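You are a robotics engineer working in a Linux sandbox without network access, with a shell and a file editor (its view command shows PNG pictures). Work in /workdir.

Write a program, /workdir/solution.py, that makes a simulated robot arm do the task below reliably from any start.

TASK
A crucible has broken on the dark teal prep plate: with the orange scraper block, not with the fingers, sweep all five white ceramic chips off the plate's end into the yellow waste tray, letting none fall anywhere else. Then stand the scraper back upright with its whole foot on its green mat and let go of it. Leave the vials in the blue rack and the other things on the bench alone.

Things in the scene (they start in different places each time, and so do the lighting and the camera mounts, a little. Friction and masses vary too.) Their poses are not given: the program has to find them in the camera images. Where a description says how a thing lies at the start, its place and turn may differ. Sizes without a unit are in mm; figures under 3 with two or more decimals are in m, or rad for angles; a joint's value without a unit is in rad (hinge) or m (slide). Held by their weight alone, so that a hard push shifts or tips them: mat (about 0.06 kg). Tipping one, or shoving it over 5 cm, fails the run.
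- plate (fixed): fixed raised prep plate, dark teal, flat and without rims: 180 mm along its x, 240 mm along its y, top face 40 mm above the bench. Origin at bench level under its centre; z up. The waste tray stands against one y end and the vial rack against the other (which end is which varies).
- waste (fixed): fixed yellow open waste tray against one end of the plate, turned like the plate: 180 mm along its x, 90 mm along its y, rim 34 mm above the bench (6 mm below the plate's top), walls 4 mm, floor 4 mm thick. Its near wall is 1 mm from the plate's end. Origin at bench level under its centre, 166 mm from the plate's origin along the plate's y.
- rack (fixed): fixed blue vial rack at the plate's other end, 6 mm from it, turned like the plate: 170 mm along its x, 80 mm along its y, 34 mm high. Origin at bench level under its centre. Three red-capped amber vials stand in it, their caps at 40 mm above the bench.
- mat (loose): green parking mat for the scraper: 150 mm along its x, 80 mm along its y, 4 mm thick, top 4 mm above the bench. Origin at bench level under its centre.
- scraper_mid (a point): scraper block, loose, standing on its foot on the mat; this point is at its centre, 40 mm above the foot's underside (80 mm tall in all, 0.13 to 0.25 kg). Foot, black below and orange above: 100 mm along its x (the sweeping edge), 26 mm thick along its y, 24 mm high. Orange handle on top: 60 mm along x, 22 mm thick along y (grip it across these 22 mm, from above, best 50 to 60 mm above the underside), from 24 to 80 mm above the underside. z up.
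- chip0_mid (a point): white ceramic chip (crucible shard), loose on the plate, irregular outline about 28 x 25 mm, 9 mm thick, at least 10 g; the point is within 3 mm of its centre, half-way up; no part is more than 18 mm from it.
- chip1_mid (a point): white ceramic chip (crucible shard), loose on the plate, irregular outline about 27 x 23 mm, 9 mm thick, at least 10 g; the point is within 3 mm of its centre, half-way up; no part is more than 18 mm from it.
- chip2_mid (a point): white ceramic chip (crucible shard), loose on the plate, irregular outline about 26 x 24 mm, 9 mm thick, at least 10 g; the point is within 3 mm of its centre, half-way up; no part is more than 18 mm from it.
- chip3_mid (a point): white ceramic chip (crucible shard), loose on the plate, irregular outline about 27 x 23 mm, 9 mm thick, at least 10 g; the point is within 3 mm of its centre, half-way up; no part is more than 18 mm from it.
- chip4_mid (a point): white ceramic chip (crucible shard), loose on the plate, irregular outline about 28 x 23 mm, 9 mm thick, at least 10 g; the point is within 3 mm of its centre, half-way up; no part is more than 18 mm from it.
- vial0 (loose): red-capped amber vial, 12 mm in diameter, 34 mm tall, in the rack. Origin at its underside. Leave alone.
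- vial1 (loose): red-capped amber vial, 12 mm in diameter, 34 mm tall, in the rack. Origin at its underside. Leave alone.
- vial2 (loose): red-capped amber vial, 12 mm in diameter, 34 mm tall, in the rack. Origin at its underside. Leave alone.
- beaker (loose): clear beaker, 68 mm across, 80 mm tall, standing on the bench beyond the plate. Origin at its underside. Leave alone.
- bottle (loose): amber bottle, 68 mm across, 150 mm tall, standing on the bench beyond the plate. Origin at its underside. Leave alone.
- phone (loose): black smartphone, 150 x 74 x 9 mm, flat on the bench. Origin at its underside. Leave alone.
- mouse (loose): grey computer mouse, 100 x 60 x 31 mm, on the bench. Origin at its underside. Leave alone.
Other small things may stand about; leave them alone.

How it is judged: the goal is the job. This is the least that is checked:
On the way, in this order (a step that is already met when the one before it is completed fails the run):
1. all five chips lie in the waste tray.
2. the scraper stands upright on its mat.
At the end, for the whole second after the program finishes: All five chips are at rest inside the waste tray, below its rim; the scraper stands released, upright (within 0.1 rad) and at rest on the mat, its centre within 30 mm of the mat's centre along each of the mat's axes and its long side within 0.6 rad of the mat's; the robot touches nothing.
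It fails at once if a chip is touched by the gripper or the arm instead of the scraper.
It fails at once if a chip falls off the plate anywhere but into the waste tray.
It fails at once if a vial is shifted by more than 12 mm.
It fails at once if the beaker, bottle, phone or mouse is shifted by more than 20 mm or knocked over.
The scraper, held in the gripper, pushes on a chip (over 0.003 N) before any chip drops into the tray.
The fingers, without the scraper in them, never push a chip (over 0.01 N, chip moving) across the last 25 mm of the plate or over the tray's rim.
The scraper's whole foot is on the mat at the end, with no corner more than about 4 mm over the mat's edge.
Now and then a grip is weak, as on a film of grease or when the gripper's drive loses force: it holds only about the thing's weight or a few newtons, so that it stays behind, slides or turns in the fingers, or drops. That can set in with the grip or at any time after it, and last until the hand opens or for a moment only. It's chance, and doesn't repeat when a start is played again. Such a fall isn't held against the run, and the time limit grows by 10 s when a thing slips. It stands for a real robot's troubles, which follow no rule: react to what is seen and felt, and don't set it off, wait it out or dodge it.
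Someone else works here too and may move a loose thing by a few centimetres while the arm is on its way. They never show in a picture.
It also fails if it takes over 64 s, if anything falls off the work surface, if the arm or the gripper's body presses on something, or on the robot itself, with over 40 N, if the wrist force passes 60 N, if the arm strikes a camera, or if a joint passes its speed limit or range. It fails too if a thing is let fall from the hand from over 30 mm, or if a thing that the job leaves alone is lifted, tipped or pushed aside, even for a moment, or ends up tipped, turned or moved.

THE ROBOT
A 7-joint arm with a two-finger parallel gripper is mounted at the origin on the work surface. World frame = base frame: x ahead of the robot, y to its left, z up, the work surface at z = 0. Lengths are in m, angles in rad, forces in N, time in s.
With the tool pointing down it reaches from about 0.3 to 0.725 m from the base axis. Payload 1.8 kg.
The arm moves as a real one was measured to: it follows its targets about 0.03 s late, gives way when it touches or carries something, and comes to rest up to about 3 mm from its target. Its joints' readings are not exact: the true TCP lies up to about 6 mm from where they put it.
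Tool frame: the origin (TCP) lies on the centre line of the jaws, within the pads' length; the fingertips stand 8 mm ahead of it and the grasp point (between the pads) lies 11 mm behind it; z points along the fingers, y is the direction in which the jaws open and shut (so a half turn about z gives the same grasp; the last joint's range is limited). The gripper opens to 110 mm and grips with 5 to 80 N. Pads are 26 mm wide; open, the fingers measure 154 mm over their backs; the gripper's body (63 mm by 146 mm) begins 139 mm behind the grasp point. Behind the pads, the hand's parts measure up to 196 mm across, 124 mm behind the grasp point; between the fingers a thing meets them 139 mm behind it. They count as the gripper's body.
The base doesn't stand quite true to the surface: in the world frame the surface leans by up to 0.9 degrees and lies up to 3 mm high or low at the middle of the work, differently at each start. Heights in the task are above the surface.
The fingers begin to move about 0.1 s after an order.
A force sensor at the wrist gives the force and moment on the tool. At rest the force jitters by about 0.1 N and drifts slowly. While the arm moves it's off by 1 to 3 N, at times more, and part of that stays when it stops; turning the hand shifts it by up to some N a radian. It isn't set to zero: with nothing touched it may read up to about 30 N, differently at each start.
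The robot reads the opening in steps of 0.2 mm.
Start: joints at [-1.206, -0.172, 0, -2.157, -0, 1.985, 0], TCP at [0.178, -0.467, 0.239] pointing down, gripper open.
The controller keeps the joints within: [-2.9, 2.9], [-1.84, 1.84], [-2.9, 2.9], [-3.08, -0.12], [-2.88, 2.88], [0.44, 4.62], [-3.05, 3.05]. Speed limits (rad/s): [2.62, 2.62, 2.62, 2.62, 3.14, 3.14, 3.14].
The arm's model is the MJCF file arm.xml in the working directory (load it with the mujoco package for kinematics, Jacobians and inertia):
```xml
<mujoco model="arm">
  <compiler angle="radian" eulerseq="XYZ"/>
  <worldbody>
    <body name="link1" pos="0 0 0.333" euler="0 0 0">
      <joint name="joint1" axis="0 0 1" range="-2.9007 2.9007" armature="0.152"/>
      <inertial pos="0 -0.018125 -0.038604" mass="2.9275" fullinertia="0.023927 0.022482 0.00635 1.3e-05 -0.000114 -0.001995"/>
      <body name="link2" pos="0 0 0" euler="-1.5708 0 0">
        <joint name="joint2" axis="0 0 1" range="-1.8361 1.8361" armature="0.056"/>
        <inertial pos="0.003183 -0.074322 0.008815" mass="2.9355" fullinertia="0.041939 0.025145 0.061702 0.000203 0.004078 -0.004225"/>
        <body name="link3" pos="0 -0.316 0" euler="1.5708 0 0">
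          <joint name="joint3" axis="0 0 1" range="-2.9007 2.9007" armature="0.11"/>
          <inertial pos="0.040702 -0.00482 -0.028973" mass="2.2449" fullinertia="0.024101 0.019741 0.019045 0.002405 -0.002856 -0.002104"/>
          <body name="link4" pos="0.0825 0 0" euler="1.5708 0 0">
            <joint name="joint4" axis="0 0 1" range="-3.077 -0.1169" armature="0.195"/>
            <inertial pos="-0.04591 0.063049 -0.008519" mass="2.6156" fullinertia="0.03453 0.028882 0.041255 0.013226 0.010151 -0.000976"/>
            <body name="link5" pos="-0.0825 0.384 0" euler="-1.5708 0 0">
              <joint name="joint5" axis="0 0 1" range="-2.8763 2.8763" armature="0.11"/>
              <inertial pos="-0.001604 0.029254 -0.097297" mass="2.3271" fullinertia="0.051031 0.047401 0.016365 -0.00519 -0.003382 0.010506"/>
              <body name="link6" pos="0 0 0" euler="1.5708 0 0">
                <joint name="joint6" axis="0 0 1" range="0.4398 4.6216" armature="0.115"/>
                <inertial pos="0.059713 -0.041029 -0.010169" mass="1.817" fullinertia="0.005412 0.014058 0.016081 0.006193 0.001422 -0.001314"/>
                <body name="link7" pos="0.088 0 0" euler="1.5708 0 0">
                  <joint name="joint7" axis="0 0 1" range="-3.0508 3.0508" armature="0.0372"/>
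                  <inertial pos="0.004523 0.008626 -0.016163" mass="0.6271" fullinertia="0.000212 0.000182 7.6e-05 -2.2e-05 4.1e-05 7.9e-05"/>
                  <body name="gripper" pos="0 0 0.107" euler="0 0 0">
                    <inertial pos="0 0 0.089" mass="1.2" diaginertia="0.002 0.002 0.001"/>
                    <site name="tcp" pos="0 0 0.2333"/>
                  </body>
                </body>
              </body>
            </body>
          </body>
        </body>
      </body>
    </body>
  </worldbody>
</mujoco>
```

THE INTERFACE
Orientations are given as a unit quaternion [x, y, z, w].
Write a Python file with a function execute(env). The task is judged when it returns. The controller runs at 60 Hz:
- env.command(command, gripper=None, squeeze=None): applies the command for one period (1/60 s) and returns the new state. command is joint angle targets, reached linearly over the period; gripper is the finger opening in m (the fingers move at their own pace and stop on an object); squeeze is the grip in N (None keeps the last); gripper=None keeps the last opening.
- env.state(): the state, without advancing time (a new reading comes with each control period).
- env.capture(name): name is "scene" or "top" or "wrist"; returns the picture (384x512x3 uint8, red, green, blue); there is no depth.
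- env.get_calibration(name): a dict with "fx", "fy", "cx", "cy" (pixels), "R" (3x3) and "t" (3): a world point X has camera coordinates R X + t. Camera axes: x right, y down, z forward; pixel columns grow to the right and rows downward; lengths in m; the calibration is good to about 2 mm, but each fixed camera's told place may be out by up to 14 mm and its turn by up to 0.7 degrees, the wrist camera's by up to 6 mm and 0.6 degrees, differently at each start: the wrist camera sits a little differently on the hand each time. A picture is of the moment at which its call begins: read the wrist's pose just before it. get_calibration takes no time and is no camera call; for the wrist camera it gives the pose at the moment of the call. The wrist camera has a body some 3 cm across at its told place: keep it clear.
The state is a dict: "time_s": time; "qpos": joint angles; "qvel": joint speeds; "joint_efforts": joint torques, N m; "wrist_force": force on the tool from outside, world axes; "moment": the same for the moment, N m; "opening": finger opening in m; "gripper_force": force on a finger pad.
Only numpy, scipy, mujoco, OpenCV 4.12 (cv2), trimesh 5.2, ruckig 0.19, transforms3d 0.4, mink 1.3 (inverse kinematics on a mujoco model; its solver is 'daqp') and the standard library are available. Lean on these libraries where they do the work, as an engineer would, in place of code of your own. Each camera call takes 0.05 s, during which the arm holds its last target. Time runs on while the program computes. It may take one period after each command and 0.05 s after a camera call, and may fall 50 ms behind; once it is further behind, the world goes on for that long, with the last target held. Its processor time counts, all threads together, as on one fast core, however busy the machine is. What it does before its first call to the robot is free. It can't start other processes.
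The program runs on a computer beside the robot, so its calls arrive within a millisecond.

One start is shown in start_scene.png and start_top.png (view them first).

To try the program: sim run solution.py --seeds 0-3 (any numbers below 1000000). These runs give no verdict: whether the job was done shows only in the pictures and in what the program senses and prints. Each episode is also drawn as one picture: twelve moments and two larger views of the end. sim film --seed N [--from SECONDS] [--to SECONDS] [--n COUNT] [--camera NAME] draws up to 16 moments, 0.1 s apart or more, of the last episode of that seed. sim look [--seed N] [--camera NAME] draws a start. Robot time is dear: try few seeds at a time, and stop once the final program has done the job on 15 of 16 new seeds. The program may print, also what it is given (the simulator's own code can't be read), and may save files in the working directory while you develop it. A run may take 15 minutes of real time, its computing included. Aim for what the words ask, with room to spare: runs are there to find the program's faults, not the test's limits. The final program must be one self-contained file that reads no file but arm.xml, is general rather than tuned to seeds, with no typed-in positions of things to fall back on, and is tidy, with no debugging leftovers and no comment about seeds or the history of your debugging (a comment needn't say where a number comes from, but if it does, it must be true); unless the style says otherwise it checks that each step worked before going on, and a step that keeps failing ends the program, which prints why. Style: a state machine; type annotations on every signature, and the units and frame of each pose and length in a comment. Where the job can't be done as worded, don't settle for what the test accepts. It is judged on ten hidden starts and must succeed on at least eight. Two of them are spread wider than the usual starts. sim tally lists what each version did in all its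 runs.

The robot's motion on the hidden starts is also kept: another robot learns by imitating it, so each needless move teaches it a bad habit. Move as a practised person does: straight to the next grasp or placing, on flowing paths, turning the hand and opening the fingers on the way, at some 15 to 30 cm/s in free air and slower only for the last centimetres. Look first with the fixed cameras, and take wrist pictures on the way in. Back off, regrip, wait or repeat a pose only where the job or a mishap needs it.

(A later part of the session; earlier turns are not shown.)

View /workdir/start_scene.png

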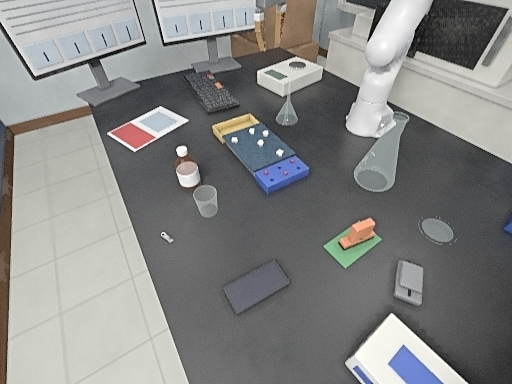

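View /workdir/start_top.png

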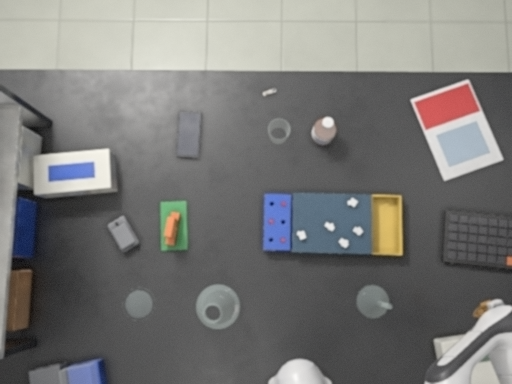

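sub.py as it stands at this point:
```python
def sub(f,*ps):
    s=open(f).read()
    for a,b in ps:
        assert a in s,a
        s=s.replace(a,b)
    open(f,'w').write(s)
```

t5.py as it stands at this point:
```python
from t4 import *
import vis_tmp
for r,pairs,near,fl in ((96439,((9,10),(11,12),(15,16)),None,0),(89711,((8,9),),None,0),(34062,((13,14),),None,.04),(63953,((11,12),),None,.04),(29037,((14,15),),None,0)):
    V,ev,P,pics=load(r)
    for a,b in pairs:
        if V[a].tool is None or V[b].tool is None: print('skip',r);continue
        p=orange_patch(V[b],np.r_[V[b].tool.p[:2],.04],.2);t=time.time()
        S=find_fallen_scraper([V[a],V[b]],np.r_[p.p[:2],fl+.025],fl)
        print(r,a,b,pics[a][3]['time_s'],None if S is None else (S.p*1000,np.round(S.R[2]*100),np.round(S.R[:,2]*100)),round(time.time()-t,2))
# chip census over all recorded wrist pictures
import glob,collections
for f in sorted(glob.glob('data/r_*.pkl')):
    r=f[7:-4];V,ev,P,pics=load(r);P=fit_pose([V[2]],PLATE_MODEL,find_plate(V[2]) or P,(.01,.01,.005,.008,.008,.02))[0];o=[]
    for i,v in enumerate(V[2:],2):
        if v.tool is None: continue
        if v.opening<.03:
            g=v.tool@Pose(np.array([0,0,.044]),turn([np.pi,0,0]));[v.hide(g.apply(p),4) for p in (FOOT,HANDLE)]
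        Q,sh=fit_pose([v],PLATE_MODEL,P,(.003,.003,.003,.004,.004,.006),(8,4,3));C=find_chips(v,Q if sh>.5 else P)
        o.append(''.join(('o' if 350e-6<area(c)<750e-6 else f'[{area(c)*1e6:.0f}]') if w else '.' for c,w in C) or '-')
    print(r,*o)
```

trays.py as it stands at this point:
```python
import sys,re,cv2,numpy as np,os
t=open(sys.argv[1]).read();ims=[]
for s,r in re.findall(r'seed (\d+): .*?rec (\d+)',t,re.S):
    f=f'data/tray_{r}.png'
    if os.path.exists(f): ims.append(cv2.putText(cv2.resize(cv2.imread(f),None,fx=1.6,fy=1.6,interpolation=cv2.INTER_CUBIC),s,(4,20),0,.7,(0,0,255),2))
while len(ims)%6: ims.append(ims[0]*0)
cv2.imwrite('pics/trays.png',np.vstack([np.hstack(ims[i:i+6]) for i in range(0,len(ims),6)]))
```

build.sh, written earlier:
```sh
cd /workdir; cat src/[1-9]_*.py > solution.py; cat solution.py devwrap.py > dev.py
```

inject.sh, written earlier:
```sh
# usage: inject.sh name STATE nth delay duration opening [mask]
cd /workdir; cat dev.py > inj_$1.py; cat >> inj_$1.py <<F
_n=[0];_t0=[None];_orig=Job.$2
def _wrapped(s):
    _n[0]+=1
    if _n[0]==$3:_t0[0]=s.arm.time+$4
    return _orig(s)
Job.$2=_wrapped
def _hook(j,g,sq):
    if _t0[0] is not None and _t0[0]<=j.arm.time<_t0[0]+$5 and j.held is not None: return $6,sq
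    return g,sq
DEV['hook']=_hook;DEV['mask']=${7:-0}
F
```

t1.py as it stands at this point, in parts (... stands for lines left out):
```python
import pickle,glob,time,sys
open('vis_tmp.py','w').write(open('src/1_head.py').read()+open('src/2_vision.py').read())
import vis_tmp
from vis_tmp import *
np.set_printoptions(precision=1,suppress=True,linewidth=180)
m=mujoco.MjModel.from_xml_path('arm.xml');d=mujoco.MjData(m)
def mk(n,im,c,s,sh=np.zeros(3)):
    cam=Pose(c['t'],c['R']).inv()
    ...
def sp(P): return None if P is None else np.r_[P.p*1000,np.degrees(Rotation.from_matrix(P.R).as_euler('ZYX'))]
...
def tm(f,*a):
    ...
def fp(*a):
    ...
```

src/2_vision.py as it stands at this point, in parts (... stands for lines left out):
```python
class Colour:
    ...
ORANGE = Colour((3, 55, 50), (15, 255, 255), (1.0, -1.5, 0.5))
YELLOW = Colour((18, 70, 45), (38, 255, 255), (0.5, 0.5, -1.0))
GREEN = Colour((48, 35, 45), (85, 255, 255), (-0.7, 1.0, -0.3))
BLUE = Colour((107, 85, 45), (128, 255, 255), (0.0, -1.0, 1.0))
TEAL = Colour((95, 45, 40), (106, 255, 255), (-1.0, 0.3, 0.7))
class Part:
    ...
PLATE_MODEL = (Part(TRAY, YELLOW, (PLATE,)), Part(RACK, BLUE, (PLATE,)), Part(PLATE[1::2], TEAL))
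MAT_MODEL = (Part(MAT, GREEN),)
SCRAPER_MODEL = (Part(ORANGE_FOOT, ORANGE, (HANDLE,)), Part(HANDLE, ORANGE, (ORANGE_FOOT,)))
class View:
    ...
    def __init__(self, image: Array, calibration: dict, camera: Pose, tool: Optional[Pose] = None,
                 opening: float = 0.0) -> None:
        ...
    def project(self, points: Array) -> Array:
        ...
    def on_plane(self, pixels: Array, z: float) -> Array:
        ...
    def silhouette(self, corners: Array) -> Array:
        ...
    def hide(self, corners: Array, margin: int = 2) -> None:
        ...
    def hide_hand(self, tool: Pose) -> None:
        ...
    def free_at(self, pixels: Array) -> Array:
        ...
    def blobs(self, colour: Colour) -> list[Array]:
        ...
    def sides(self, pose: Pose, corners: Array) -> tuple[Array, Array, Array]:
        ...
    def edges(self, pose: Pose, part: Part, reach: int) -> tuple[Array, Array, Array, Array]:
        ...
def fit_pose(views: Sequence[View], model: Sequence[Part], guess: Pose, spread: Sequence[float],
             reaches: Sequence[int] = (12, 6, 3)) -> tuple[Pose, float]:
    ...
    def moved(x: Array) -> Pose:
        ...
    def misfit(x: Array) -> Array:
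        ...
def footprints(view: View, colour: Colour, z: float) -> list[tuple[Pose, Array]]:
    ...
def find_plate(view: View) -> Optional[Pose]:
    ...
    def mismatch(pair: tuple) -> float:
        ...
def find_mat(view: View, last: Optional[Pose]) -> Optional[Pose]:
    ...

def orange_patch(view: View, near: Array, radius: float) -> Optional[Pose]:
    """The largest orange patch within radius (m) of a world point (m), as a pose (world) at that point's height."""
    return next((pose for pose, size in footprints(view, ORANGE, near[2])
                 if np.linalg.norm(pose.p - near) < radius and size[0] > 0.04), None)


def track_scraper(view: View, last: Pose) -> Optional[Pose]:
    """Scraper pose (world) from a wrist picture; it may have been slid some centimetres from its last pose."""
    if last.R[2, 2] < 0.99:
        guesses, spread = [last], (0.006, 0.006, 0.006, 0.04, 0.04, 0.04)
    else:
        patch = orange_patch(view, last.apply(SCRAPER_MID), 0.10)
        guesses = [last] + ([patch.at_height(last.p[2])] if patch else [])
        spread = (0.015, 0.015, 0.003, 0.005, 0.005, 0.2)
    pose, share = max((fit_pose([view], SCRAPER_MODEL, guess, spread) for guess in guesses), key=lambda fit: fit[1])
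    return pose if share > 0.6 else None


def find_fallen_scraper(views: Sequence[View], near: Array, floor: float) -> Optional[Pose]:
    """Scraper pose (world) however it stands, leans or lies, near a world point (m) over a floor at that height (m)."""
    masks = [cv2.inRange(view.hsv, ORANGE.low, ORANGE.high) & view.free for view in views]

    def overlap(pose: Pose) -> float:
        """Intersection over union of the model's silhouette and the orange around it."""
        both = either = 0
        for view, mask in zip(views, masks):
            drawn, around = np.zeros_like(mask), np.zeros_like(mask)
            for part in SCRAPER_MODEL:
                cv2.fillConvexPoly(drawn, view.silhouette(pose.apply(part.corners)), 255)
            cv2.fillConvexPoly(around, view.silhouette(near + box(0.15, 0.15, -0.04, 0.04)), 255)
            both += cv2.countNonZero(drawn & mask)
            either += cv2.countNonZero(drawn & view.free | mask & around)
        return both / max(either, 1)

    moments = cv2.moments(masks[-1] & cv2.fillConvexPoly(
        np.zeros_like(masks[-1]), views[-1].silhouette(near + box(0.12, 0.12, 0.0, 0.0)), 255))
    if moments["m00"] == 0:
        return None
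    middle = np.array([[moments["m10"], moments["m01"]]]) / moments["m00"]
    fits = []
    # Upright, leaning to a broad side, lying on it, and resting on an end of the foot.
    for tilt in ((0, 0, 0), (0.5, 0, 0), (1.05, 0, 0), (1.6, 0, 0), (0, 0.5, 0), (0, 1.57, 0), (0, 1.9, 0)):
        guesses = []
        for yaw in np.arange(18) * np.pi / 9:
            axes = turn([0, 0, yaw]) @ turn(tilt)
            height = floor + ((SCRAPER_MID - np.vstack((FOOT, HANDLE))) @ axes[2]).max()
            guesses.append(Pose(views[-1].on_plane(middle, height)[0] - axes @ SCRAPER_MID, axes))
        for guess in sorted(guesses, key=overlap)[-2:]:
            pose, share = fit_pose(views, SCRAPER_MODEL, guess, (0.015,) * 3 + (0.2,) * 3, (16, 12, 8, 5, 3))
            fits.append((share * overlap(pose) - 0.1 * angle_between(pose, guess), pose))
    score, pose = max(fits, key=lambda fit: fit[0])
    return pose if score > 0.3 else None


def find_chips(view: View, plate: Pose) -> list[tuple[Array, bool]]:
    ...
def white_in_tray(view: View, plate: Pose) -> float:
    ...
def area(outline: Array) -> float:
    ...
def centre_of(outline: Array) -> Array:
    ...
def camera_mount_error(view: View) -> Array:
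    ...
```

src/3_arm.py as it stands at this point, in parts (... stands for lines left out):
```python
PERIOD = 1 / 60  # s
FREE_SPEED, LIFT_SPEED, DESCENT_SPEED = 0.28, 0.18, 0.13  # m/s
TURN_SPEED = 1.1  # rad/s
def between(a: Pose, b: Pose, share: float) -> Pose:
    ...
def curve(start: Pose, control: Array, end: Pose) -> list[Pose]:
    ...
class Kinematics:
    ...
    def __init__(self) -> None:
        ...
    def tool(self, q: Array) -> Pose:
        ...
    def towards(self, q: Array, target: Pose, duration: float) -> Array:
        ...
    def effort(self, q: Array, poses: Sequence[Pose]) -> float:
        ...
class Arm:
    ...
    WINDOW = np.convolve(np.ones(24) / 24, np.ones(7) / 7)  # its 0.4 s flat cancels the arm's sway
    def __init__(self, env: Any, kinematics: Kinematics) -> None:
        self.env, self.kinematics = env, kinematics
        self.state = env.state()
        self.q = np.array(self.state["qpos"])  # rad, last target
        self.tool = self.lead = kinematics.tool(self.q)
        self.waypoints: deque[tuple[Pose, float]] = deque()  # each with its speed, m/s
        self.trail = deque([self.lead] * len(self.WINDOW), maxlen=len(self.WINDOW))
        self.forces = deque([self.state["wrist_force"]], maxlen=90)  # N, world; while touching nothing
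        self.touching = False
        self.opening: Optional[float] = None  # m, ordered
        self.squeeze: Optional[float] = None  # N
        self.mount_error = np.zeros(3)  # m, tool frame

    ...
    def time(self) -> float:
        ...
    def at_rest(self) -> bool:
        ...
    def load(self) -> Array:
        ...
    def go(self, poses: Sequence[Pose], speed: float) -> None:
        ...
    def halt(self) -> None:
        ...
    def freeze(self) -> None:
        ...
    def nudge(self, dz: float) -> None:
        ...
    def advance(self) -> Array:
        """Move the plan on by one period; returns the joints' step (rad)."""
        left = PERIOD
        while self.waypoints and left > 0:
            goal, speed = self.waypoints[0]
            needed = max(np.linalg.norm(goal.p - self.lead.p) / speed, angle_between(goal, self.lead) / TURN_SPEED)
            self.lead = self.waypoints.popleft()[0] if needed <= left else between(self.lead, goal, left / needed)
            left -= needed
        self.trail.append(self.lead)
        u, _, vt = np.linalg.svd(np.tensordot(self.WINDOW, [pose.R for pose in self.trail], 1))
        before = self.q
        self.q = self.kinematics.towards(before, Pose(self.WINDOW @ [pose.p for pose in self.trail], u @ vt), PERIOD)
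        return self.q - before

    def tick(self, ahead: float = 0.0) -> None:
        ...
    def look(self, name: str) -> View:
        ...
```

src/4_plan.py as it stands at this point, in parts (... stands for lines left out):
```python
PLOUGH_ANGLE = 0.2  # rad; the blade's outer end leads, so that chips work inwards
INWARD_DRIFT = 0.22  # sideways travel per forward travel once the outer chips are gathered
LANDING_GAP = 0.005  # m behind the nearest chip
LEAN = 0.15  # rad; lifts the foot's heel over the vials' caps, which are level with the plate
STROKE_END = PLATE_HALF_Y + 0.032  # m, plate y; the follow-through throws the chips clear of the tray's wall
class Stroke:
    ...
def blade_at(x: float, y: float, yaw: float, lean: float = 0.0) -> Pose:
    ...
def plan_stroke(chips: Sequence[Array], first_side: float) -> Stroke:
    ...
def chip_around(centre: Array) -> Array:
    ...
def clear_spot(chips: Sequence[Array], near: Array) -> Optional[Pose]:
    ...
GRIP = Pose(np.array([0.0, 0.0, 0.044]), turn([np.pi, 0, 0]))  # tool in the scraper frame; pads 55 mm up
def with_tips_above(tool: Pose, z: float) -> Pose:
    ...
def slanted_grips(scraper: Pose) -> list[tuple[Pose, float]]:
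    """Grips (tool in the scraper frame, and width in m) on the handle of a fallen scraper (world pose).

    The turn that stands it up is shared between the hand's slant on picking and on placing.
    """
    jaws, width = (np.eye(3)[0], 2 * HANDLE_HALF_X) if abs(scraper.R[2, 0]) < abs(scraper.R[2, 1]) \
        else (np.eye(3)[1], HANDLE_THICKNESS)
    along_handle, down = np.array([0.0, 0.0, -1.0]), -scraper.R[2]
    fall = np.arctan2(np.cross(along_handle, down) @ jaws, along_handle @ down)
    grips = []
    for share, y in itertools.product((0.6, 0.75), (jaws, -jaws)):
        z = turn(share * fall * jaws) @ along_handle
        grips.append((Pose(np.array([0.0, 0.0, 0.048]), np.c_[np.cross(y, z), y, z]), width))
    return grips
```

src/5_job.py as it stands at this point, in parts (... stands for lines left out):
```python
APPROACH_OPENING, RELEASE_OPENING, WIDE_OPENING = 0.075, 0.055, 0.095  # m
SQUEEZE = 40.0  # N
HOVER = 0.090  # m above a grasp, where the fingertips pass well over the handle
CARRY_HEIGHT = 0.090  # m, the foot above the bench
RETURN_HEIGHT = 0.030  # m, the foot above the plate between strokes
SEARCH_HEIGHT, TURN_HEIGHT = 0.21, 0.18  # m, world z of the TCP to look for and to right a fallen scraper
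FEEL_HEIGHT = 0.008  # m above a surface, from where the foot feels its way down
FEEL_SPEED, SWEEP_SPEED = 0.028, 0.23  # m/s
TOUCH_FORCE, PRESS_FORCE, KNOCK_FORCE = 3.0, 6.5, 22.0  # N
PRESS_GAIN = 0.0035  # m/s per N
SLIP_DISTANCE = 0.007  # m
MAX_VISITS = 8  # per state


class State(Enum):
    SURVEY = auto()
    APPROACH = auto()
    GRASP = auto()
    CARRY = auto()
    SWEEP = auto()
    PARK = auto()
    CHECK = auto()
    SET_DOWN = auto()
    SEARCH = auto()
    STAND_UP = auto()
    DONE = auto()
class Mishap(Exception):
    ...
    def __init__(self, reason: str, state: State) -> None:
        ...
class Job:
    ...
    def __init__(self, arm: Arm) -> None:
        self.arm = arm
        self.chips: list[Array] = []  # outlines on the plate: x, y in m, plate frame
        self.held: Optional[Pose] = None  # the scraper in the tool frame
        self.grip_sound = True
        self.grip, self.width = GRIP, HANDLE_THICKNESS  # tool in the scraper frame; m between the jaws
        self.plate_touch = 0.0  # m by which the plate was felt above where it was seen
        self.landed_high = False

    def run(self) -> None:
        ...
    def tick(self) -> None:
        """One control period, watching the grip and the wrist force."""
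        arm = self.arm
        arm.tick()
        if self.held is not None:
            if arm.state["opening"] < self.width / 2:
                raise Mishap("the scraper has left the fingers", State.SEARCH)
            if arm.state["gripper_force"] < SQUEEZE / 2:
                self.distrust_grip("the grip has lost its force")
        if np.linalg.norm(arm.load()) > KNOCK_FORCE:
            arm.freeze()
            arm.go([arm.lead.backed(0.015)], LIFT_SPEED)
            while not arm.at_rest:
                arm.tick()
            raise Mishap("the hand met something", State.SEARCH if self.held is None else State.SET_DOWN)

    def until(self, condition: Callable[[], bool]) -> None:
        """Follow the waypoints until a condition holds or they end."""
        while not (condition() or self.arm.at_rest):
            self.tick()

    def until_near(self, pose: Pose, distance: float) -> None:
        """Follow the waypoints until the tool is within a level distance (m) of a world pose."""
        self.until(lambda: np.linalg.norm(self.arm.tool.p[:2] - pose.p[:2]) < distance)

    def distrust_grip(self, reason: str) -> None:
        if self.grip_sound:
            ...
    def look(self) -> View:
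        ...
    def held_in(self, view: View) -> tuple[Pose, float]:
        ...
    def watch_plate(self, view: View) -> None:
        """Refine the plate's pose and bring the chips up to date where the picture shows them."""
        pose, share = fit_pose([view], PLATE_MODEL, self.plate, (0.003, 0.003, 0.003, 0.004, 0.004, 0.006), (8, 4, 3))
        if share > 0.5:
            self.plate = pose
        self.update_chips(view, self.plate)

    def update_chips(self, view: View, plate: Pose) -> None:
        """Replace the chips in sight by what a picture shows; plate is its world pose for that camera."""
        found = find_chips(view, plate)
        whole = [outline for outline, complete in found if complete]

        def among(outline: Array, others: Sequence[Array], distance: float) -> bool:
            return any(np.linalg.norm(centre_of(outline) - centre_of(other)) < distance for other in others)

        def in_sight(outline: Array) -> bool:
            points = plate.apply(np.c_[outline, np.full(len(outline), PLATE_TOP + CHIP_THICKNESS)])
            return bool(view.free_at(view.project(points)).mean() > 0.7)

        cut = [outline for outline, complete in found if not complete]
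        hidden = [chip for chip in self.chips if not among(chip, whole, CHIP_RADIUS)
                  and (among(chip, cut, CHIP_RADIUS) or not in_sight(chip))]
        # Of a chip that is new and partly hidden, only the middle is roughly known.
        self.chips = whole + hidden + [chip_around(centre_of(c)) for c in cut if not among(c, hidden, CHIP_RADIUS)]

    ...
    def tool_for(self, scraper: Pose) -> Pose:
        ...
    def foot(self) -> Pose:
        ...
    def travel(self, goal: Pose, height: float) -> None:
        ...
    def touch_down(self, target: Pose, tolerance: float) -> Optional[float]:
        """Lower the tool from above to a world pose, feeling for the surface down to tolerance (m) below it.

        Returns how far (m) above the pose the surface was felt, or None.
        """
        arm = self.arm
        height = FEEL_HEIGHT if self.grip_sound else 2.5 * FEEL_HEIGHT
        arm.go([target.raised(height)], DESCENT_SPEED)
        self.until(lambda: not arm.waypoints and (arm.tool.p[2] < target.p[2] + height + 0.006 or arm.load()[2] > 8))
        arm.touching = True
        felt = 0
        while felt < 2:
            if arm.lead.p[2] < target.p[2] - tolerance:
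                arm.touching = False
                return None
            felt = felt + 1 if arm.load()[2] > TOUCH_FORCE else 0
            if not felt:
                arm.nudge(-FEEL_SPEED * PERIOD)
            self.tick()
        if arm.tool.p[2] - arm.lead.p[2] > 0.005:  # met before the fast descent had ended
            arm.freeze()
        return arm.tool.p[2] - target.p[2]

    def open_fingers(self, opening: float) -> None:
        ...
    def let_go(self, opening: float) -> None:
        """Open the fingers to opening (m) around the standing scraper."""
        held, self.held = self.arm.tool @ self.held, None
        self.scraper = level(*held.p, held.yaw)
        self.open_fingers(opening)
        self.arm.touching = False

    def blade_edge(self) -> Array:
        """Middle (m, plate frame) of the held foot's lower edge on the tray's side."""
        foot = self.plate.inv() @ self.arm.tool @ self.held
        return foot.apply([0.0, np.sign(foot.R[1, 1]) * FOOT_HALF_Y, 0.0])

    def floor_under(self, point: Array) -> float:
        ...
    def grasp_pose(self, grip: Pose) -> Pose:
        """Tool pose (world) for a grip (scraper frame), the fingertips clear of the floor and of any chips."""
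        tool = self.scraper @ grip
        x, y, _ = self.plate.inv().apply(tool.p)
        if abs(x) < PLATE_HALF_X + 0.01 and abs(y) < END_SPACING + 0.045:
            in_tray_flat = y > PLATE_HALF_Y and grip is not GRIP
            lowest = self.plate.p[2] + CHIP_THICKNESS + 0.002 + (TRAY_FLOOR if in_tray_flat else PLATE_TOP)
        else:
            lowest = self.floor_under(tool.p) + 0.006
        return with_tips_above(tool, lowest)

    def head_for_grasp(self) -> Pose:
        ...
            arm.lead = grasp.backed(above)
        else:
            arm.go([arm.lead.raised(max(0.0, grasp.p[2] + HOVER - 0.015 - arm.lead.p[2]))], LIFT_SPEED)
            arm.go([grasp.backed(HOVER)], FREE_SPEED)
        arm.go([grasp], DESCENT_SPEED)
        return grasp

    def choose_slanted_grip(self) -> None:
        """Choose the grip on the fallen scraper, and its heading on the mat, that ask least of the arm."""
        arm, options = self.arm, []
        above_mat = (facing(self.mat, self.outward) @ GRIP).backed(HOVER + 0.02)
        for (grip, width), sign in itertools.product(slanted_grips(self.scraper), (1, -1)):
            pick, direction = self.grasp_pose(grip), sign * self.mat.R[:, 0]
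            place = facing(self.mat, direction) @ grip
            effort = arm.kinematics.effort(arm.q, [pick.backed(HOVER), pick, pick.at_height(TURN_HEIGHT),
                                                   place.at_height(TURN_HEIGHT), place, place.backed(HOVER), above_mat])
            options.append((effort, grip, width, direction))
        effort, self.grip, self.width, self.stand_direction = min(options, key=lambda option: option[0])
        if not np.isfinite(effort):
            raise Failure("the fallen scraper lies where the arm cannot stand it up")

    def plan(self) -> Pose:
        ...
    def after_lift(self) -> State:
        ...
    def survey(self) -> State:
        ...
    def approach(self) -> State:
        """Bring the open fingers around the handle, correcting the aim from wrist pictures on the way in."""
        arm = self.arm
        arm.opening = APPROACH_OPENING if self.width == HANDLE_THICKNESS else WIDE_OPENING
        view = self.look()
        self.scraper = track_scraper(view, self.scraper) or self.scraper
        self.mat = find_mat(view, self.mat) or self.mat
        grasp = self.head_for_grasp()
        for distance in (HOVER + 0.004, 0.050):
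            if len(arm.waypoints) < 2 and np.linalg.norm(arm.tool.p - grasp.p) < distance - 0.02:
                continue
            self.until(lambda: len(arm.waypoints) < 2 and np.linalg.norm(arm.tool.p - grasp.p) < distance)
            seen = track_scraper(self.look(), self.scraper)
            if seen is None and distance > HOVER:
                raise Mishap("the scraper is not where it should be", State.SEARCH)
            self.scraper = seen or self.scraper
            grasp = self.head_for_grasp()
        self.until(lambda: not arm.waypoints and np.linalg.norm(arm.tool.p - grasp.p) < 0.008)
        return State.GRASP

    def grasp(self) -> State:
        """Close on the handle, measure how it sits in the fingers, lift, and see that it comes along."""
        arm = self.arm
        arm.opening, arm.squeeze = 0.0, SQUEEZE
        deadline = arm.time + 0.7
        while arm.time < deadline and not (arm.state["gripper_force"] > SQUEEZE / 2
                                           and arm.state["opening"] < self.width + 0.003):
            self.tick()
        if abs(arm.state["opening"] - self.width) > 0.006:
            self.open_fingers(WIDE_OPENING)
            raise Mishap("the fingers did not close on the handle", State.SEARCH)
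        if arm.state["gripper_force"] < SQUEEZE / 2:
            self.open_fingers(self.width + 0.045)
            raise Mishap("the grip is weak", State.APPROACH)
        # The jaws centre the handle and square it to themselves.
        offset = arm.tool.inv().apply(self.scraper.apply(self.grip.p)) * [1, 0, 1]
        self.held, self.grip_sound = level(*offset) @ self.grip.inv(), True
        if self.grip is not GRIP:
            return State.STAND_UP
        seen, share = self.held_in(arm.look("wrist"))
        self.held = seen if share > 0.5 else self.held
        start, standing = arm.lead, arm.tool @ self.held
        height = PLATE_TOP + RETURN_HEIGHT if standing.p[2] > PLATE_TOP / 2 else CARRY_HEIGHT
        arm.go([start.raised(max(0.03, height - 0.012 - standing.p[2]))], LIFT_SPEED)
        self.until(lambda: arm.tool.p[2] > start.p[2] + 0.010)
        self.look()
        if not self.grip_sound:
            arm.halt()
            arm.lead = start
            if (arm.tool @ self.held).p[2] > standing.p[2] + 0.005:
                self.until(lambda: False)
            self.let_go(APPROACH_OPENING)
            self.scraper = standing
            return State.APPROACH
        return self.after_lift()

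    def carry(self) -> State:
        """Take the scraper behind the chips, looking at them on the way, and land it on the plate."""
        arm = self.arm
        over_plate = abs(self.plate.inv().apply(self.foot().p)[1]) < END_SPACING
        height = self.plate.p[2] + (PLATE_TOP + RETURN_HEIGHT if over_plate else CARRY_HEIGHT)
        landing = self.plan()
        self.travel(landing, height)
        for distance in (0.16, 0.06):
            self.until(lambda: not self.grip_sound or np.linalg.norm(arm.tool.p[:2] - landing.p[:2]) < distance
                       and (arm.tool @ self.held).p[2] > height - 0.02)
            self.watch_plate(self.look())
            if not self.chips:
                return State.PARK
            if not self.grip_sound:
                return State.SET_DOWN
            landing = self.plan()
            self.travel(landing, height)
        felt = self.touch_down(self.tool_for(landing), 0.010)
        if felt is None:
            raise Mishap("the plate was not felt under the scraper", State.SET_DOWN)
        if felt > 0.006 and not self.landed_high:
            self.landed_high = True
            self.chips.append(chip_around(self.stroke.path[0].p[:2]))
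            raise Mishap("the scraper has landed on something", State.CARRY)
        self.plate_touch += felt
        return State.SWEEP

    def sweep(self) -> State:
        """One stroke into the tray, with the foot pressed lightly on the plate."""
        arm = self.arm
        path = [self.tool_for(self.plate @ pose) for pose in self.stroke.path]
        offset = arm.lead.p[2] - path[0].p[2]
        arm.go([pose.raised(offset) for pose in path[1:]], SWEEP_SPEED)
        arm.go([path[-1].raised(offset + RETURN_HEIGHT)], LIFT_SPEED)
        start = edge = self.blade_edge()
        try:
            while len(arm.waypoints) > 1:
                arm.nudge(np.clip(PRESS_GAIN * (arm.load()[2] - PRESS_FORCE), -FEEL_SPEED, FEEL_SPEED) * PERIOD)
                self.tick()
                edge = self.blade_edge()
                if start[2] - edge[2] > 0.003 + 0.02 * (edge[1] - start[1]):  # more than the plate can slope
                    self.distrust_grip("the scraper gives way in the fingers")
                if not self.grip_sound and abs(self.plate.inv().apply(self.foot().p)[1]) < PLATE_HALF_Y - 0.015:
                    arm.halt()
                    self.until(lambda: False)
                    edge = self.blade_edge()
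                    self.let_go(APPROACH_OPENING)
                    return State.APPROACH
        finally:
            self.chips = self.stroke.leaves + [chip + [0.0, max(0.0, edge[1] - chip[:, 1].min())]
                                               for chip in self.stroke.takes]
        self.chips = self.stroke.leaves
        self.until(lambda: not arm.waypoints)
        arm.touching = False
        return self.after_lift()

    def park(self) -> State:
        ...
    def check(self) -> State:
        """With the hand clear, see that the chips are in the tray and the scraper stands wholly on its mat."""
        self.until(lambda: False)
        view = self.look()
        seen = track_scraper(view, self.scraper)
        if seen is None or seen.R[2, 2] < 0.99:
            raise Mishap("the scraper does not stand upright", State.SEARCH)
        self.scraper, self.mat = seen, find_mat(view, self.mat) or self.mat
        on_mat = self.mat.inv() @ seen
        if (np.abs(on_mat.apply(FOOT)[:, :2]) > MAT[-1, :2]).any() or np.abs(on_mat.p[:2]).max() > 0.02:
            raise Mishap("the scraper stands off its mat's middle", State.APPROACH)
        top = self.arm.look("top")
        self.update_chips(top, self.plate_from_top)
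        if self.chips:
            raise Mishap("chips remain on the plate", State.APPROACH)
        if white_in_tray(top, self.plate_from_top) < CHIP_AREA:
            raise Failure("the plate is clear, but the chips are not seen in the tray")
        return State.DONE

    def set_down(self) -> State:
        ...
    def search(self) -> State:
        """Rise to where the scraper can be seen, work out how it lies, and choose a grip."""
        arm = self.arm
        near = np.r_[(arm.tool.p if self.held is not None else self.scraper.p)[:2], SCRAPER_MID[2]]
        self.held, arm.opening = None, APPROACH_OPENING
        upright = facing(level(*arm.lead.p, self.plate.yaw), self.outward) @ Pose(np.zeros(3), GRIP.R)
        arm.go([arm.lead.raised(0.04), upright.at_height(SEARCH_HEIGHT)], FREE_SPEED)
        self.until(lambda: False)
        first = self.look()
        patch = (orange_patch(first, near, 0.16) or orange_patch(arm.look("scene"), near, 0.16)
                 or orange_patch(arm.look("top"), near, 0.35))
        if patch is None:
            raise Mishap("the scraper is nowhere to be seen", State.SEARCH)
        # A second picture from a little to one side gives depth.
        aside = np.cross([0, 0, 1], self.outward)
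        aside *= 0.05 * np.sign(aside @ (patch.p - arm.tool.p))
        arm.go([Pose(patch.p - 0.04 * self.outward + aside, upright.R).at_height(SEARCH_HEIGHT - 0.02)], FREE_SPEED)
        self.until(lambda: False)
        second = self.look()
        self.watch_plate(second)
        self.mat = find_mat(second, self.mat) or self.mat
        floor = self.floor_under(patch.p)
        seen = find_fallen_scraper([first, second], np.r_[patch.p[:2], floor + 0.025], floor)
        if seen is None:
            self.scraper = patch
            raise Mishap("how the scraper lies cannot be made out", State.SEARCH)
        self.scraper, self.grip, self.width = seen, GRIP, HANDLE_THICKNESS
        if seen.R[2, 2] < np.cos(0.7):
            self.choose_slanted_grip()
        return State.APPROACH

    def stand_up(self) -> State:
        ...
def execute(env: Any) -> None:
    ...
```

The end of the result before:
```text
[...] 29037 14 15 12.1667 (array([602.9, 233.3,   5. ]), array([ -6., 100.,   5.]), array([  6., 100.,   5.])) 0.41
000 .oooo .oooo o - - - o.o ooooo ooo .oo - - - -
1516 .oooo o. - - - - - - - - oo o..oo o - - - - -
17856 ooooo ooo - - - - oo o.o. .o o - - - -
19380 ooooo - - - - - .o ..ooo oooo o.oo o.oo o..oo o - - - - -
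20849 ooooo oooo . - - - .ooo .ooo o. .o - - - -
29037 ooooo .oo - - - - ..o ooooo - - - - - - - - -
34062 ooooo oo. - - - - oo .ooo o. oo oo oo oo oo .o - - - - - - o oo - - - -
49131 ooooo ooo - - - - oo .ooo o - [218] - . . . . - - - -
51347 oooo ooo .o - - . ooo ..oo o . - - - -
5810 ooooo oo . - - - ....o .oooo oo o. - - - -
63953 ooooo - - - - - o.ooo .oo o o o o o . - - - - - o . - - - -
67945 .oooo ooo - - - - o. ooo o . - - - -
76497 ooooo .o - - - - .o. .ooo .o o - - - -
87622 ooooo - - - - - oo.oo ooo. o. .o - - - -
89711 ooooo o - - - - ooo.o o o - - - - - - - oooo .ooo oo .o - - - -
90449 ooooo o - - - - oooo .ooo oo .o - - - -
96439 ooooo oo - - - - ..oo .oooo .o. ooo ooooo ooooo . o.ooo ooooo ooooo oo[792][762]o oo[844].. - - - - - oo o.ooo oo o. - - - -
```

```bash
cd /workdir; python - <<'E'
from sub import sub
sub('src/2_vision.py',
('''def track_scraper(view: View, last: Pose) -> Optional[Pose]:
    """Scraper pose (world) from a wrist picture; it may have been slid some centimetres from its last pose."""
    if last.R[2, 2] < 0.99:
        guesses, spread = [last], (0.006, 0.006, 0.006, 0.04, 0.04, 0.04)
    else:
        patch = orange_patch(view, last.apply(SCRAPER_MID), 0.10)
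        guesses = [last] + ([patch.at_height(last.p[2])] if patch else [])
        spread = (0.015, 0.015, 0.003, 0.005, 0.005, 0.2)
    pose, share = max((fit_pose([view], SCRAPER_MODEL, guess, spread) for guess in guesses), key=lambda fit: fit[1])
    return pose if share > 0.6 else None
''','''def find_standing_scraper(view: View, last: Pose) -> Optional[Pose]:
    """Pose (world) of the upright scraper, which may have been slid some centimetres from its last pose."""
    patch = orange_patch(view, last.apply(SCRAPER_MID), 0.10)
    fits = [fit_pose([view], SCRAPER_MODEL, guess, (0.015, 0.015, 0.003, 0.005, 0.005, 0.2))
            for guess in [last] + ([patch.at_height(last.p[2])] if patch else [])]
    pose, share = max(fits, key=lambda fit: fit[1])
    return pose if share > 0.6 else None
'''),
('''    # Upright, leaning to a broad side, lying on it, and resting on an end of the foot.
    for tilt in ((0, 0, 0), (0.5, 0, 0), (1.05, 0, 0), (1.6, 0, 0), (0, 0.5, 0), (0, 1.57, 0), (0, 1.9, 0)):
''','''    # Tilts (rad, scraper frame) and how far from them it may be: standing or lying flat, then propped up any way.
    flat = [((0, 0, 0), 0.01), ((1.6, 0, 0), 0.01)]
    propped = [((x, y, 0), 0.2) for x, y in ((0, 0), (0.5, 0), (1.1, 0), (1.6, 0), (1.55, 0.3), (1.55, -0.3),
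                                             (0, 0.5), (0, 1.57), (0, 1.9))]
    for tilt, play in flat + propped:
'''),
('''            axes = turn([0, 0, yaw]) @ turn(tilt)''','''            axes = turn([0, 0, yaw]) @ turn([0, tilt[1], 0]) @ turn([tilt[0], 0, 0])'''),
('''            pose, share = fit_pose(views, SCRAPER_MODEL, guess, (0.015,) * 3 + (0.2,) * 3, (16, 12, 8, 5, 3))
            fits.append((share * overlap(pose) - 0.1 * angle_between(pose, guess), pose))
''','''            vertical = np.abs(guess.R[2]) > 0.9
            spread = np.r_[np.where(vertical, 0.003 + 0.05 * play, 0.015), np.where(vertical, 0.2, play)]
            pose, share = fit_pose(views, SCRAPER_MODEL, guess, spread, (16, 12, 8, 5, 3))
            fits.append((share * overlap(pose) - 0.3 * play, pose))
'''),
("((0, 0, 0), 0.01), ((1.6, 0, 0), 0.01)","((0.0, 0.0), 0.01), ((1.6, 0.0), 0.01)"),
('''[((x, y, 0), 0.2) for x, y in ((0, 0), (0.5, 0), (1.1, 0), (1.6, 0), (1.55, 0.3), (1.55, -0.3),
                                             (0, 0.5), (0, 1.57), (0, 1.9))]''','''[(tilt, 0.2) for tilt in ((0, 0), (0.5, 0), (1.1, 0), (1.6, 0), (1.6, 0.3), (1.6, -0.3),
                                        (0, 0.5), (0, 1.57), (0, 1.9))]'''),
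("Tilts (rad, scraper frame) and how far from them it may be","Tilts (rad, about x and y) and how far from them it may be"))
sub('src/3_arm.py',("self.tool = self.lead = kin","self.tool = self.target = self.lead = kin"),
('''        before = self.q
        self.q = self.kinematics.towards(before, Pose(self.WINDOW @ [pose.p for pose in self.trail], u @ vt), PERIOD)
''','''        self.target = Pose(self.WINDOW @ [pose.p for pose in self.trail], u @ vt)
        before, self.q = self.q, self.kinematics.towards(self.q, self.target, PERIOD)
'''))
sub('src/4_plan.py',("(0.6, 0.75), (jaws","(0.6, 0.72, 0.84), (jaws"))
sub('src/5_job.py',
('''        if np.linalg.norm(arm.load()) > KNOCK''','''        if np.linalg.norm(arm.tool.p - arm.target.p) > 0.05:
            raise Failure("the arm cannot follow its path")
        if np.linalg.norm(arm.load()) > KNOCK'''),
('''            points = plate.apply(np.c_[outline, np.full''','''            outline = (outline + 0.5 * centre_of(outline)) / 1.5
            points = plate.apply(np.c_[outline, np.full'''),
('''        self.until(lambda: not arm.waypoints and (arm.tool.p[2] < target.p[2] + height + 0.006 or arm.load()[2] > 8))
''','''        self.until_near(target, 0.005)
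        self.until(lambda: not arm.waypoints and (arm.tool.p[2] < target.p[2] + height + 0.006 or arm.load()[2] > 8))
'''),
('''    def update_chips(''','''    def watch_scraper(self, view: View) -> bool:
        """Refine the free scraper's pose; returns whether the picture shows it."""
        if self.scraper.R[2, 2] > 0.99:
            seen = find_standing_scraper(view, self.scraper)
        else:
            self.fallen_views.append(view)
            seen, share = fit_pose(self.fallen_views, SCRAPER_MODEL, self.scraper, (0.005,) * 3 + (0.05,) * 3)
            seen = seen if share > 0.55 else None
        self.scraper = seen or self.scraper
        return seen is not None

    def update_chips('''),
("        self.landed_high = False\n","        self.high_landings = 0  # in a row\n        self.fallen_views: list[View] = []  # pictures of the scraper since it last fell\n"),
('''        self.scraper = track_scraper(view, self.scraper) or self.scraper
        self.mat = find_mat(view, self.mat) or self.mat
''','''        if not self.watch_scraper(view) and np.linalg.norm(arm.tool.p - self.scraper.p) < HANDLE_TOP:
            raise Mishap("the scraper does not stand between the fingers", State.SEARCH)
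        self.mat = find_mat(view, self.mat) or self.mat
'''),
('''            seen = track_scraper(self.look(), self.scraper)
            if seen is None and distance > HOVER:
                raise Mishap("the scraper is not where it should be", State.SEARCH)
            self.scraper = seen or self.scraper
''','''            if not self.watch_scraper(self.look()) and distance > HOVER:
                raise Mishap("the scraper is not where it should be", State.SEARCH)
'''),
('''        seen = track_scraper(view, self.scraper)
        if seen is None or seen.R[2, 2] < 0.99:
            raise Mishap("the scraper does not stand upright", State.SEARCH)
        self.scraper, self.mat = seen, find_mat(view, self.mat) or self.mat
        on_mat = self.mat.inv() @ seen
''','''        if not self.watch_scraper(view):
            raise Mishap("the scraper does not stand upright", State.SEARCH)
        self.mat = find_mat(view, self.mat) or self.mat
        on_mat = self.mat.inv() @ self.scraper
'''),
('''        if felt > 0.006 and not self.landed_high:
            self.landed_high = True
            self.chips.append(chip_around(self.stroke.path[0].p[:2]))
            raise Mishap("the scraper has landed on something", State.CARRY)
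''','''        self.high_landings = self.high_landings + 1 if felt > 0.006 else 0
        if self.high_landings == 1:
            self.chips.append(chip_around(self.stroke.path[0].p[:2]))
            raise Mishap("the scraper has landed on something", State.CARRY)
        if self.high_landings == 2:
            raise Mishap("the scraper hangs askew", State.SET_DOWN)
'''),
("self.tool_for(landing), 0.010)","self.tool_for(landing), 0.012)"),
('''                if start[2] - edge[2] > 0.003 + 0.02 * (edge[1] - start[1]):  # more than the plate can slope
                    self.distrust_grip("the scraper gives way in the fingers")
                if not self.grip_sound and abs(self.plate.inv().apply(self.foot().p)[1]) < PLATE_HALF_Y - 0.015:
                    arm.halt()
                    self.until(lambda: False)
                    edge = self.blade_edge()
                    self.let_go(APPROACH_OPENING)
                    return State.APPROACH
''','''                if start[2] - edge[2] > 0.0025 + 0.014 * (edge[1] - start[1]):  # more than the plate can slope
                    self.distrust_grip("the scraper gives way in the fingers")
                y = self.plate.inv().apply(self.foot().p)[1]
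                if not self.grip_sound and y > -FULL_SUPPORT:
                    arm.halt()
                    arm.lead = Pose(arm.lead.p - max(0.0, y - FULL_SUPPORT) * self.plate.R[:, 1], arm.lead.R)
                    self.settle()
                    edge = self.blade_edge()
                    return self.regrip()
'''),
('''            self.let_go(APPROACH_OPENING)
            self.scraper = standing
            return State.APPROACH
''','''            return self.regrip(standing)
'''),
('''        self.let_go(APPROACH_OPENING)
        self.scraper = self.scraper.at_height(goal.p[2])
        return State.APPROACH
''','''        return self.regrip((self.arm.tool @ self.held).at_height(goal.p[2]))
'''),
('''    def blade_edge(''','''    def regrip(self, standing: Optional[Pose] = None) -> State:
        """Open around the scraper and let it come to rest; standing is its world pose, if not where it was held."""
        self.let_go(APPROACH_OPENING)
        self.scraper = level(*standing.p, standing.yaw) if standing else self.scraper
        deadline = self.arm.time + 0.2
        while self.arm.time < deadline:
            self.tick()
        return State.APPROACH

    def blade_edge('''),
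('''    def until_near(''','''    def settle(self) -> None:
        """Follow the waypoints to their end."""
        self.until(lambda: False)

    def until_near('''),
("SLIP_DISTANCE = 0.007  # m\n","SLIP_DISTANCE = 0.007  # m\nFULL_SUPPORT = 0.095  # m, largest plate y at which the scraper can be let go\n"),
("CHIP_THICKNESS + 0.002 +","CHIP_THICKNESS + 0.003 +"),
("aside *= 0.05 *","aside *= 0.07 *"),
("seen = find_fallen_scraper([first, second], np","self.fallen_views = [first, second]\n        seen = find_fallen_scraper(self.fallen_views, np"),
('''            options.append((effort, grip''','''            effort += self.crowding(pick) + self.crowding(place)
            options.append((effort, grip'''),
('''    def choose_slanted_grip(''','''    def crowding(self, tool: Pose) -> float:
        """A cost (as rad of joint travel) for a slanted hand (world pose) that leans out low among the glassware."""
        hand = tool.apply(np.vstack((box(0.063, 0.196, -0.135, -0.22), box(0.11, 0.11, -0.26, -0.36),
                                     [0.09, 0.0, -0.21])))
        x, y, _ = self.plate.inv().apply(hand).T
        beyond_plate = (x * np.sign(self.plate.R[:, 0] @ self.outward) - PLATE_HALF_X) * (np.abs(y) < 0.25)
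        towards_base = 0.38 - np.hypot(hand[:, 0], hand[:, 1])
        return 100 * max(0.0, *beyond_plate[hand[:, 2] < 0.17], *towards_base[hand[:, 2] < 0.28], 0.0)

    def choose_slanted_grip('''),
)
s=open('src/5_job.py').read()
i=s.index('    def until_near(')
s=s[:i]+s[i:].replace("self.until(lambda: False)","self.settle()")
open('src/5_job.py','w').write(s)
sub('devwrap.py',("-.02*(b","-.014*(b"))
E
python t5.py | head -7; sh build.sh; sh inject.sh c sweep 1 0.45 1.2 0.0225 1;sh inject.sh h carry 1 0.9 0.4 0.025 1; sh inject.sh i park 1 0.0 0.6 0.025 1; sh inject.sh j grasp 1 0.75 0.5 0.025 0
(for a in "c 20-21" "h 22-23" "i 24-25" "j 26"; do set -- $a; echo "=== $1"; sim run inj_$1.py --seeds $2; done) 2>&1 | tee o2.txt | grep -v -e drawn -e '^. run' -e printed| cut -c1-170; python trays.py o2.txt
```

```text
96439 9 10 6.85 None 0.32
96439 11 12 8.95 (array([454.9, 164.1,  27.4]), array([ 43.,  90., -10.]), array([-95.,  31., -10.])) 0.31
96439 15 16 15.8083 (array([454.4, 163.4,  22.1]), array([35., 93., -9.]), array([-94.,  32.,  -9.])) 0.32
89711 8 9 6.7833 (array([398.7, 172.4,  15.7]), array([  0., 100.,  -3.]), array([-30., -95.,  -3.])) 0.33
34062 13 14 11.1 (array([ 569.1, -304.3,   49.1]), array([  9., 100.,  -4.]), array([26., 96., -4.])) 0.56
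63953 11 12 12.2167 (array([ 559.4, -110.7,   52.9]), array([ -4., 100.,   6.]), array([  -4., -100.,    6.])) 0.42
29037 14 15 12.1667 (array([602.5, 232.8,  11.5]), array([ -0., 100.,  -3.]), array([  7., 100.,  -3.])) 0.4
=== c
seed 20: ran (22.5 s)
  peaks (forces smoothed over 0.04 s; joint_speed as a share of its limit): {'wrist_N': 9.04, 'joint_speed': 0.4}
      0.0 s  SURVEY
      3.0 s  APPROACH
      4.3 s  GRASP
      5.0 s  CARRY
          touch -3.9 foot [  35.  -127.1   38.  -177.2] chips [(-29, -55), (-64, 7), (47, 53), (61, -93), (-26, 79)]
      7.0 s  SWEEP
      8.4 s  CARRY
      9.0 s    the scraper has moved in the fingers
      9.0 s  SET_DOWN
          touch 2.3 foot [  6.6 -14.3  42.3 179.9] chips [(-32, -49), (-64, 8), (-26, 79)]
     10.7 s  APPROACH
     11.2 s  GRASP
     11.9 s  CARRY
          touch 0.1 foot [-44.3 -76.4  36.2 168.5] chips [(-78, -17), (-32, -50)]
     13.1 s  SWEEP
     14.2 s  PARK
          touch -5.3 foot [ -54.8 -357.8   -2.1 -163.9] chips []
     18.0 s  CHECK
    Done: the plate is clear and the scraper stands on its mat.
    held max 19.8 min share 0.59 first [(4.6, [0.2, -0.2, 1.5], 0.94)] stalls [] pics 22
    sink-slack [np.float64(0.0), np.float64(0.2)] white 2427
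    final on mat [-1.4  0.3 -1.8  0.1] plate [ 502.4  -15.4    3.6 -178.8]
    rec 77323
seed 21: ran (23.23 s, 0.05 s of it while the program computed)
  peaks (forces smoothed over 0.04 s; joint_speed as a share of its limit): {'wrist_N': 7.45, 'joint_speed': 0.39}
      0.0 s  SURVEY
      3.5 s  APPROACH
      4.8 s  GRASP
      5.5 s  CARRY
          touch -2.8 foot [  21.4 -121.4   39.1 -171.5] chips [(45, 38), (25, -91), (-37, 15), (-28, -63), (-56, 74)]
      8.0 s  SWEEP
      8.8 s    the scraper gives way in the fingers
      9.7 s  APPROACH
      9.8 s  GRASP
     10.5 s  CARRY
          touch -2.2 foot [  21.9   59.1   35.  -168.7] chips [(-56, 74), (-55, 50), (45, 99), (25, 94), (-28, 88)]
     11.5 s  SWEEP
     12.0 s  CARRY
          touch -0.6 foot [-44.4  17.2  34.4 168.5] chips [(-55, 49), (-56, 74)]
     13.4 s  SWEEP
     14.1 s  PARK
          touch -5.8 foot [ 173.7 -456.7    0.7 -168.7] chips []
     18.4 s  CHECK
    Done: the plate is clear and the scraper stands on its mat.
    held max 2.3 min share 0.88 first [(5.0, [-0.3, 0.1, 1.9], 0.94)] stalls [] pics 23
    sink-slack [np.float64(2.6), np.float64(0.0), np.float64(0.1), np.float64(0.3)] white 2398
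    final on mat [  0.5   1.3  -2.  179.7] plate [ 598.1 -120.4    3.9  166.3]
    rec 69167
=== h
seed 22: ran (36.78 s, 0.3 s of it while the program computed)
  peaks (forces smoothed over 0.04 s; joint_speed as a share of its limit): {'wrist_N': 9.8, 'joint_speed': 0.46}
      0.0 s  SURVEY
      3.7 s  APPROACH
      5.0 s  GRASP
      5.7 s  CARRY
      7.0 s    the scraper has moved in the fingers
      7.0 s  SET_DOWN
      7.2 s    the scraper has left the fingers
      7.2 s  SEARCH
      9.2 s  APPROACH
     11.5 s  GRASP
     11.7 s  STAND_UP
          touch -0.8 foot [ 146.7 -513.7    7.6    6.8] chips [(40, -63), (-15, -33), (-51, -79), (63, 93), (31, 46)]
     18.9 s  APPROACH
     20.1 s  GRASP
     20.8 s  CARRY
          touch -0.6 foot [  42.4  -93.    39.4 -168.6] chips [(63, 91), (31, 44), (40, -61), (-14, -31), (-51, -77)]
     23.4 s  SWEEP
     24.6 s  CARRY
          touch -1.4 foot [ -37.5 -110.9   39.9  168.5] chips [(-22, -2), (-51, -76)]
     26.4 s  SWEEP
     27.6 s  PARK
          touch -3.1 foot [ 143.6 -515.9    2.4 -174.2] chips []
     31.8 s  CHECK
    Done: the plate is clear and the scraper stands on its mat.
    held max 2.4 min share 0.0 first [(5.3, [-0.4, -0.2, 2.5], 0.94)] stalls [(np.float64(9.2), 18)] pics 29
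    sink-slack [np.float64(0.1), np.float64(0.2)] white 3083
    final on mat [-1.  -1.3  0.  -0.2] plate [ 591.   -49.5    0.2 -174.1]
    rec 81603
seed 23: ran (42.83 s, 0.51 s of it while the program computed)
  peaks (forces smoothed over 0.04 s; joint_speed as a share of its limit): {'wrist_N': 6.73, 'joint_speed': 0.43}
      0.0 s  SURVEY
      3.3 s  APPROACH
      4.6 s  GRASP
      5.3 s  CARRY
      6.8 s    the scraper has left the fingers
      6.8 s  SEARCH
      9.5 s  APPROACH
     13.0 s  GRASP
     14.1 s    the fingers did not close on the handle
     14.1 s  SEARCH
     17.9 s  APPROACH
     20.0 s  GRASP
     20.2 s  STAND_UP
          touch 0.8 foot [-279.8  386.4    5.7 -130.7] chips [(-37, 19), (3, -95), (7, -10), (-7, 73), (53, 33)]
     26.8 s  APPROACH
     28.0 s  GRASP
     28.7 s  CARRY
          touch -2.5 foot [ -14.3 -121.8   39.4  -11.5] chips [(-6, 72), (7, -10), (53, 32), (3, -95), (-37, 19)]
     31.9 s  SWEEP
     33.2 s  CARRY
          touch -0.8 foot [44.3 -4.  36.7 11.4] chips [(54, 31)]
     34.6 s  SWEEP
     35.4 s  PARK
          touch -4.5 foot [-280.   386.    -3.2   49.4] chips []
     38.9 s  CHECK
    Done: the plate is clear and the scraper stands on its mat.
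    held max 2.4 min share 0.91 first [(4.9, [0.2, 0.3, 2.5], 0.91)] stalls [(np.float64(9.5), 12), (np.float64(17.9), 22)] pics 35
    sink-slack [np.float64(0.0), np.float64(0.2)] white 2559
    final on mat [-1.4 -0.3 -0.7 -0. ] plate [528.3 -31.3   3.6 -13.3]
    rec 85387
=== i
seed 24: ran (22.87 s, 0.28 s of it while the program computed)
  peaks (forces smoothed over 0.04 s; joint_speed as a share of its limit): {'wrist_N': 8.95, 'joint_speed': 0.37}
      0.0 s  SURVEY
      2.9 s  APPROACH
      4.1 s  GRASP
      4.8 s  CARRY
          touch -3.7 foot [ -39.1 -126.7   38.2   -2.9] chips [(-3, -29), (49, -4), (-63, -96), (2, -93), (-65, 91)]
      7.6 s  SWEEP
      8.9 s  CARRY
          touch 1.2 foot [ 43.7 -38.5  37.5  11.3] chips [(49, -5)]
     10.4 s  SWEEP
     11.4 s  PARK
     11.9 s    the scraper has moved in the fingers
     12.3 s    the scraper has left the fingers
     12.3 s  SEARCH
     14.5 s  APPROACH
     16.1 s  GRASP
     16.8 s  PARK
          touch -3.4 foot [-117.7  285.7    0.1   -1.3] chips []
     19.4 s  CHECK
    Done: the plate is clear and the scraper stands on its mat.
    held max 13.2 min share 0.0 first [(4.4, [-0.0, -0.3, -0.5], 0.91)] stalls [(np.float64(14.5), 18)] pics 29
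    sink-slack [np.float64(0.0), np.float64(0.2)] white 2150
    final on mat [   1.8   -0.2    0.2 -179.5] plate [547.5 -51.3  -5.4   0.6]
    rec 88405
seed 25: ran (27.59 s, 0.33 s of it while the program computed)
  peaks (forces smoothed over 0.04 s; joint_speed as a share of its limit): {'wrist_N': 7.45, 'joint_speed': 0.52}
      0.0 s  SURVEY
      3.0 s  APPROACH
      4.3 s  GRASP
      5.0 s  CARRY
          touch 0.7 foot [ -34.8 -115.3   42.6  -11.5] chips [(-18, -3), (45, 33), (38, -74), (-56, -80), (-50, 59)]
      8.0 s  SWEEP
      9.3 s  CARRY
          touch 0.6 foot [  43.8 -106.    41.3   11.4] chips [(45, 33), (38, -74)]
     11.0 s  SWEEP
     12.2 s  PARK
     12.8 s    the scraper has moved in the fingers
     13.1 s    the scraper has left the fingers
     13.1 s  SEARCH
     15.3 s  APPROACH
     18.0 s  GRASP
     18.3 s  STAND_UP
          touch -8.6 foot [-52.1 439.3 -10.3  -3.5] chips []
     24.5 s  CHECK
    Done: the plate is clear and the scraper stands on its mat.
    held max 4.8 min share 0.0 first [(4.7, [-0.2, -0.6, 1.0], 0.91)] stalls [(np.float64(15.4), 24)] pics 20
    sink-slack [np.float64(0.0), np.float64(0.7)] white 2816
    final on mat [  -3.3   -5.4    2.7 -179.9] plate [ 560.7 -125.3    2.1   -4.1]
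    rec 46631
=== j
seed 26: stopped at 36.38 s: the arm or the gripper's body pressed on something with over 40 N (arm wrist2 on plate_c0) (36.38 s, 1.5 s of it while the program computed)
  peaks (forces smoothed over 0.04 s; joint_speed as a share of its limit): {'wrist_N': 5.9, 'joint_speed': 0.73}
      0.0 s  SURVEY
      3.3 s  APPROACH
      4.5 s  GRASP
      5.2 s  CARRY
      5.4 s    the grip has lost its force
      5.5 s  SET_DOWN
      6.0 s    the scraper has left the fingers
      6.0 s  SEARCH
      8.0 s  APPROACH
     10.2 s    the scraper is not where it should be
     10.2 s  SEARCH
     13.3 s  APPROACH
     15.5 s    the scraper is not where it should be
     15.5 s  SEARCH
     18.7 s  APPROACH
     20.8 s    the scraper is not where it should be
     20.8 s  SEARCH
     24.0 s  APPROACH
     26.3 s    the scraper is not where it should be
     26.3 s  SEARCH
     29.5 s  APPROACH
     32.4 s  GRASP
     32.6 s  STAND_UP
    held max 0.3 min share 0.86 first [(4.8, [-0.9, -0.3, 2.0], 0.88)] stalls [(np.float64(8.0), 20), (np.float64(13.3), 20), (np.float64(18.7), 21), (np.float64(24.0), 3
    final on mat [ -6.2  29.7  31.7 170. ] plate [ 499.1  -72.1   -0.1 -172.2]
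    rec 22761
```

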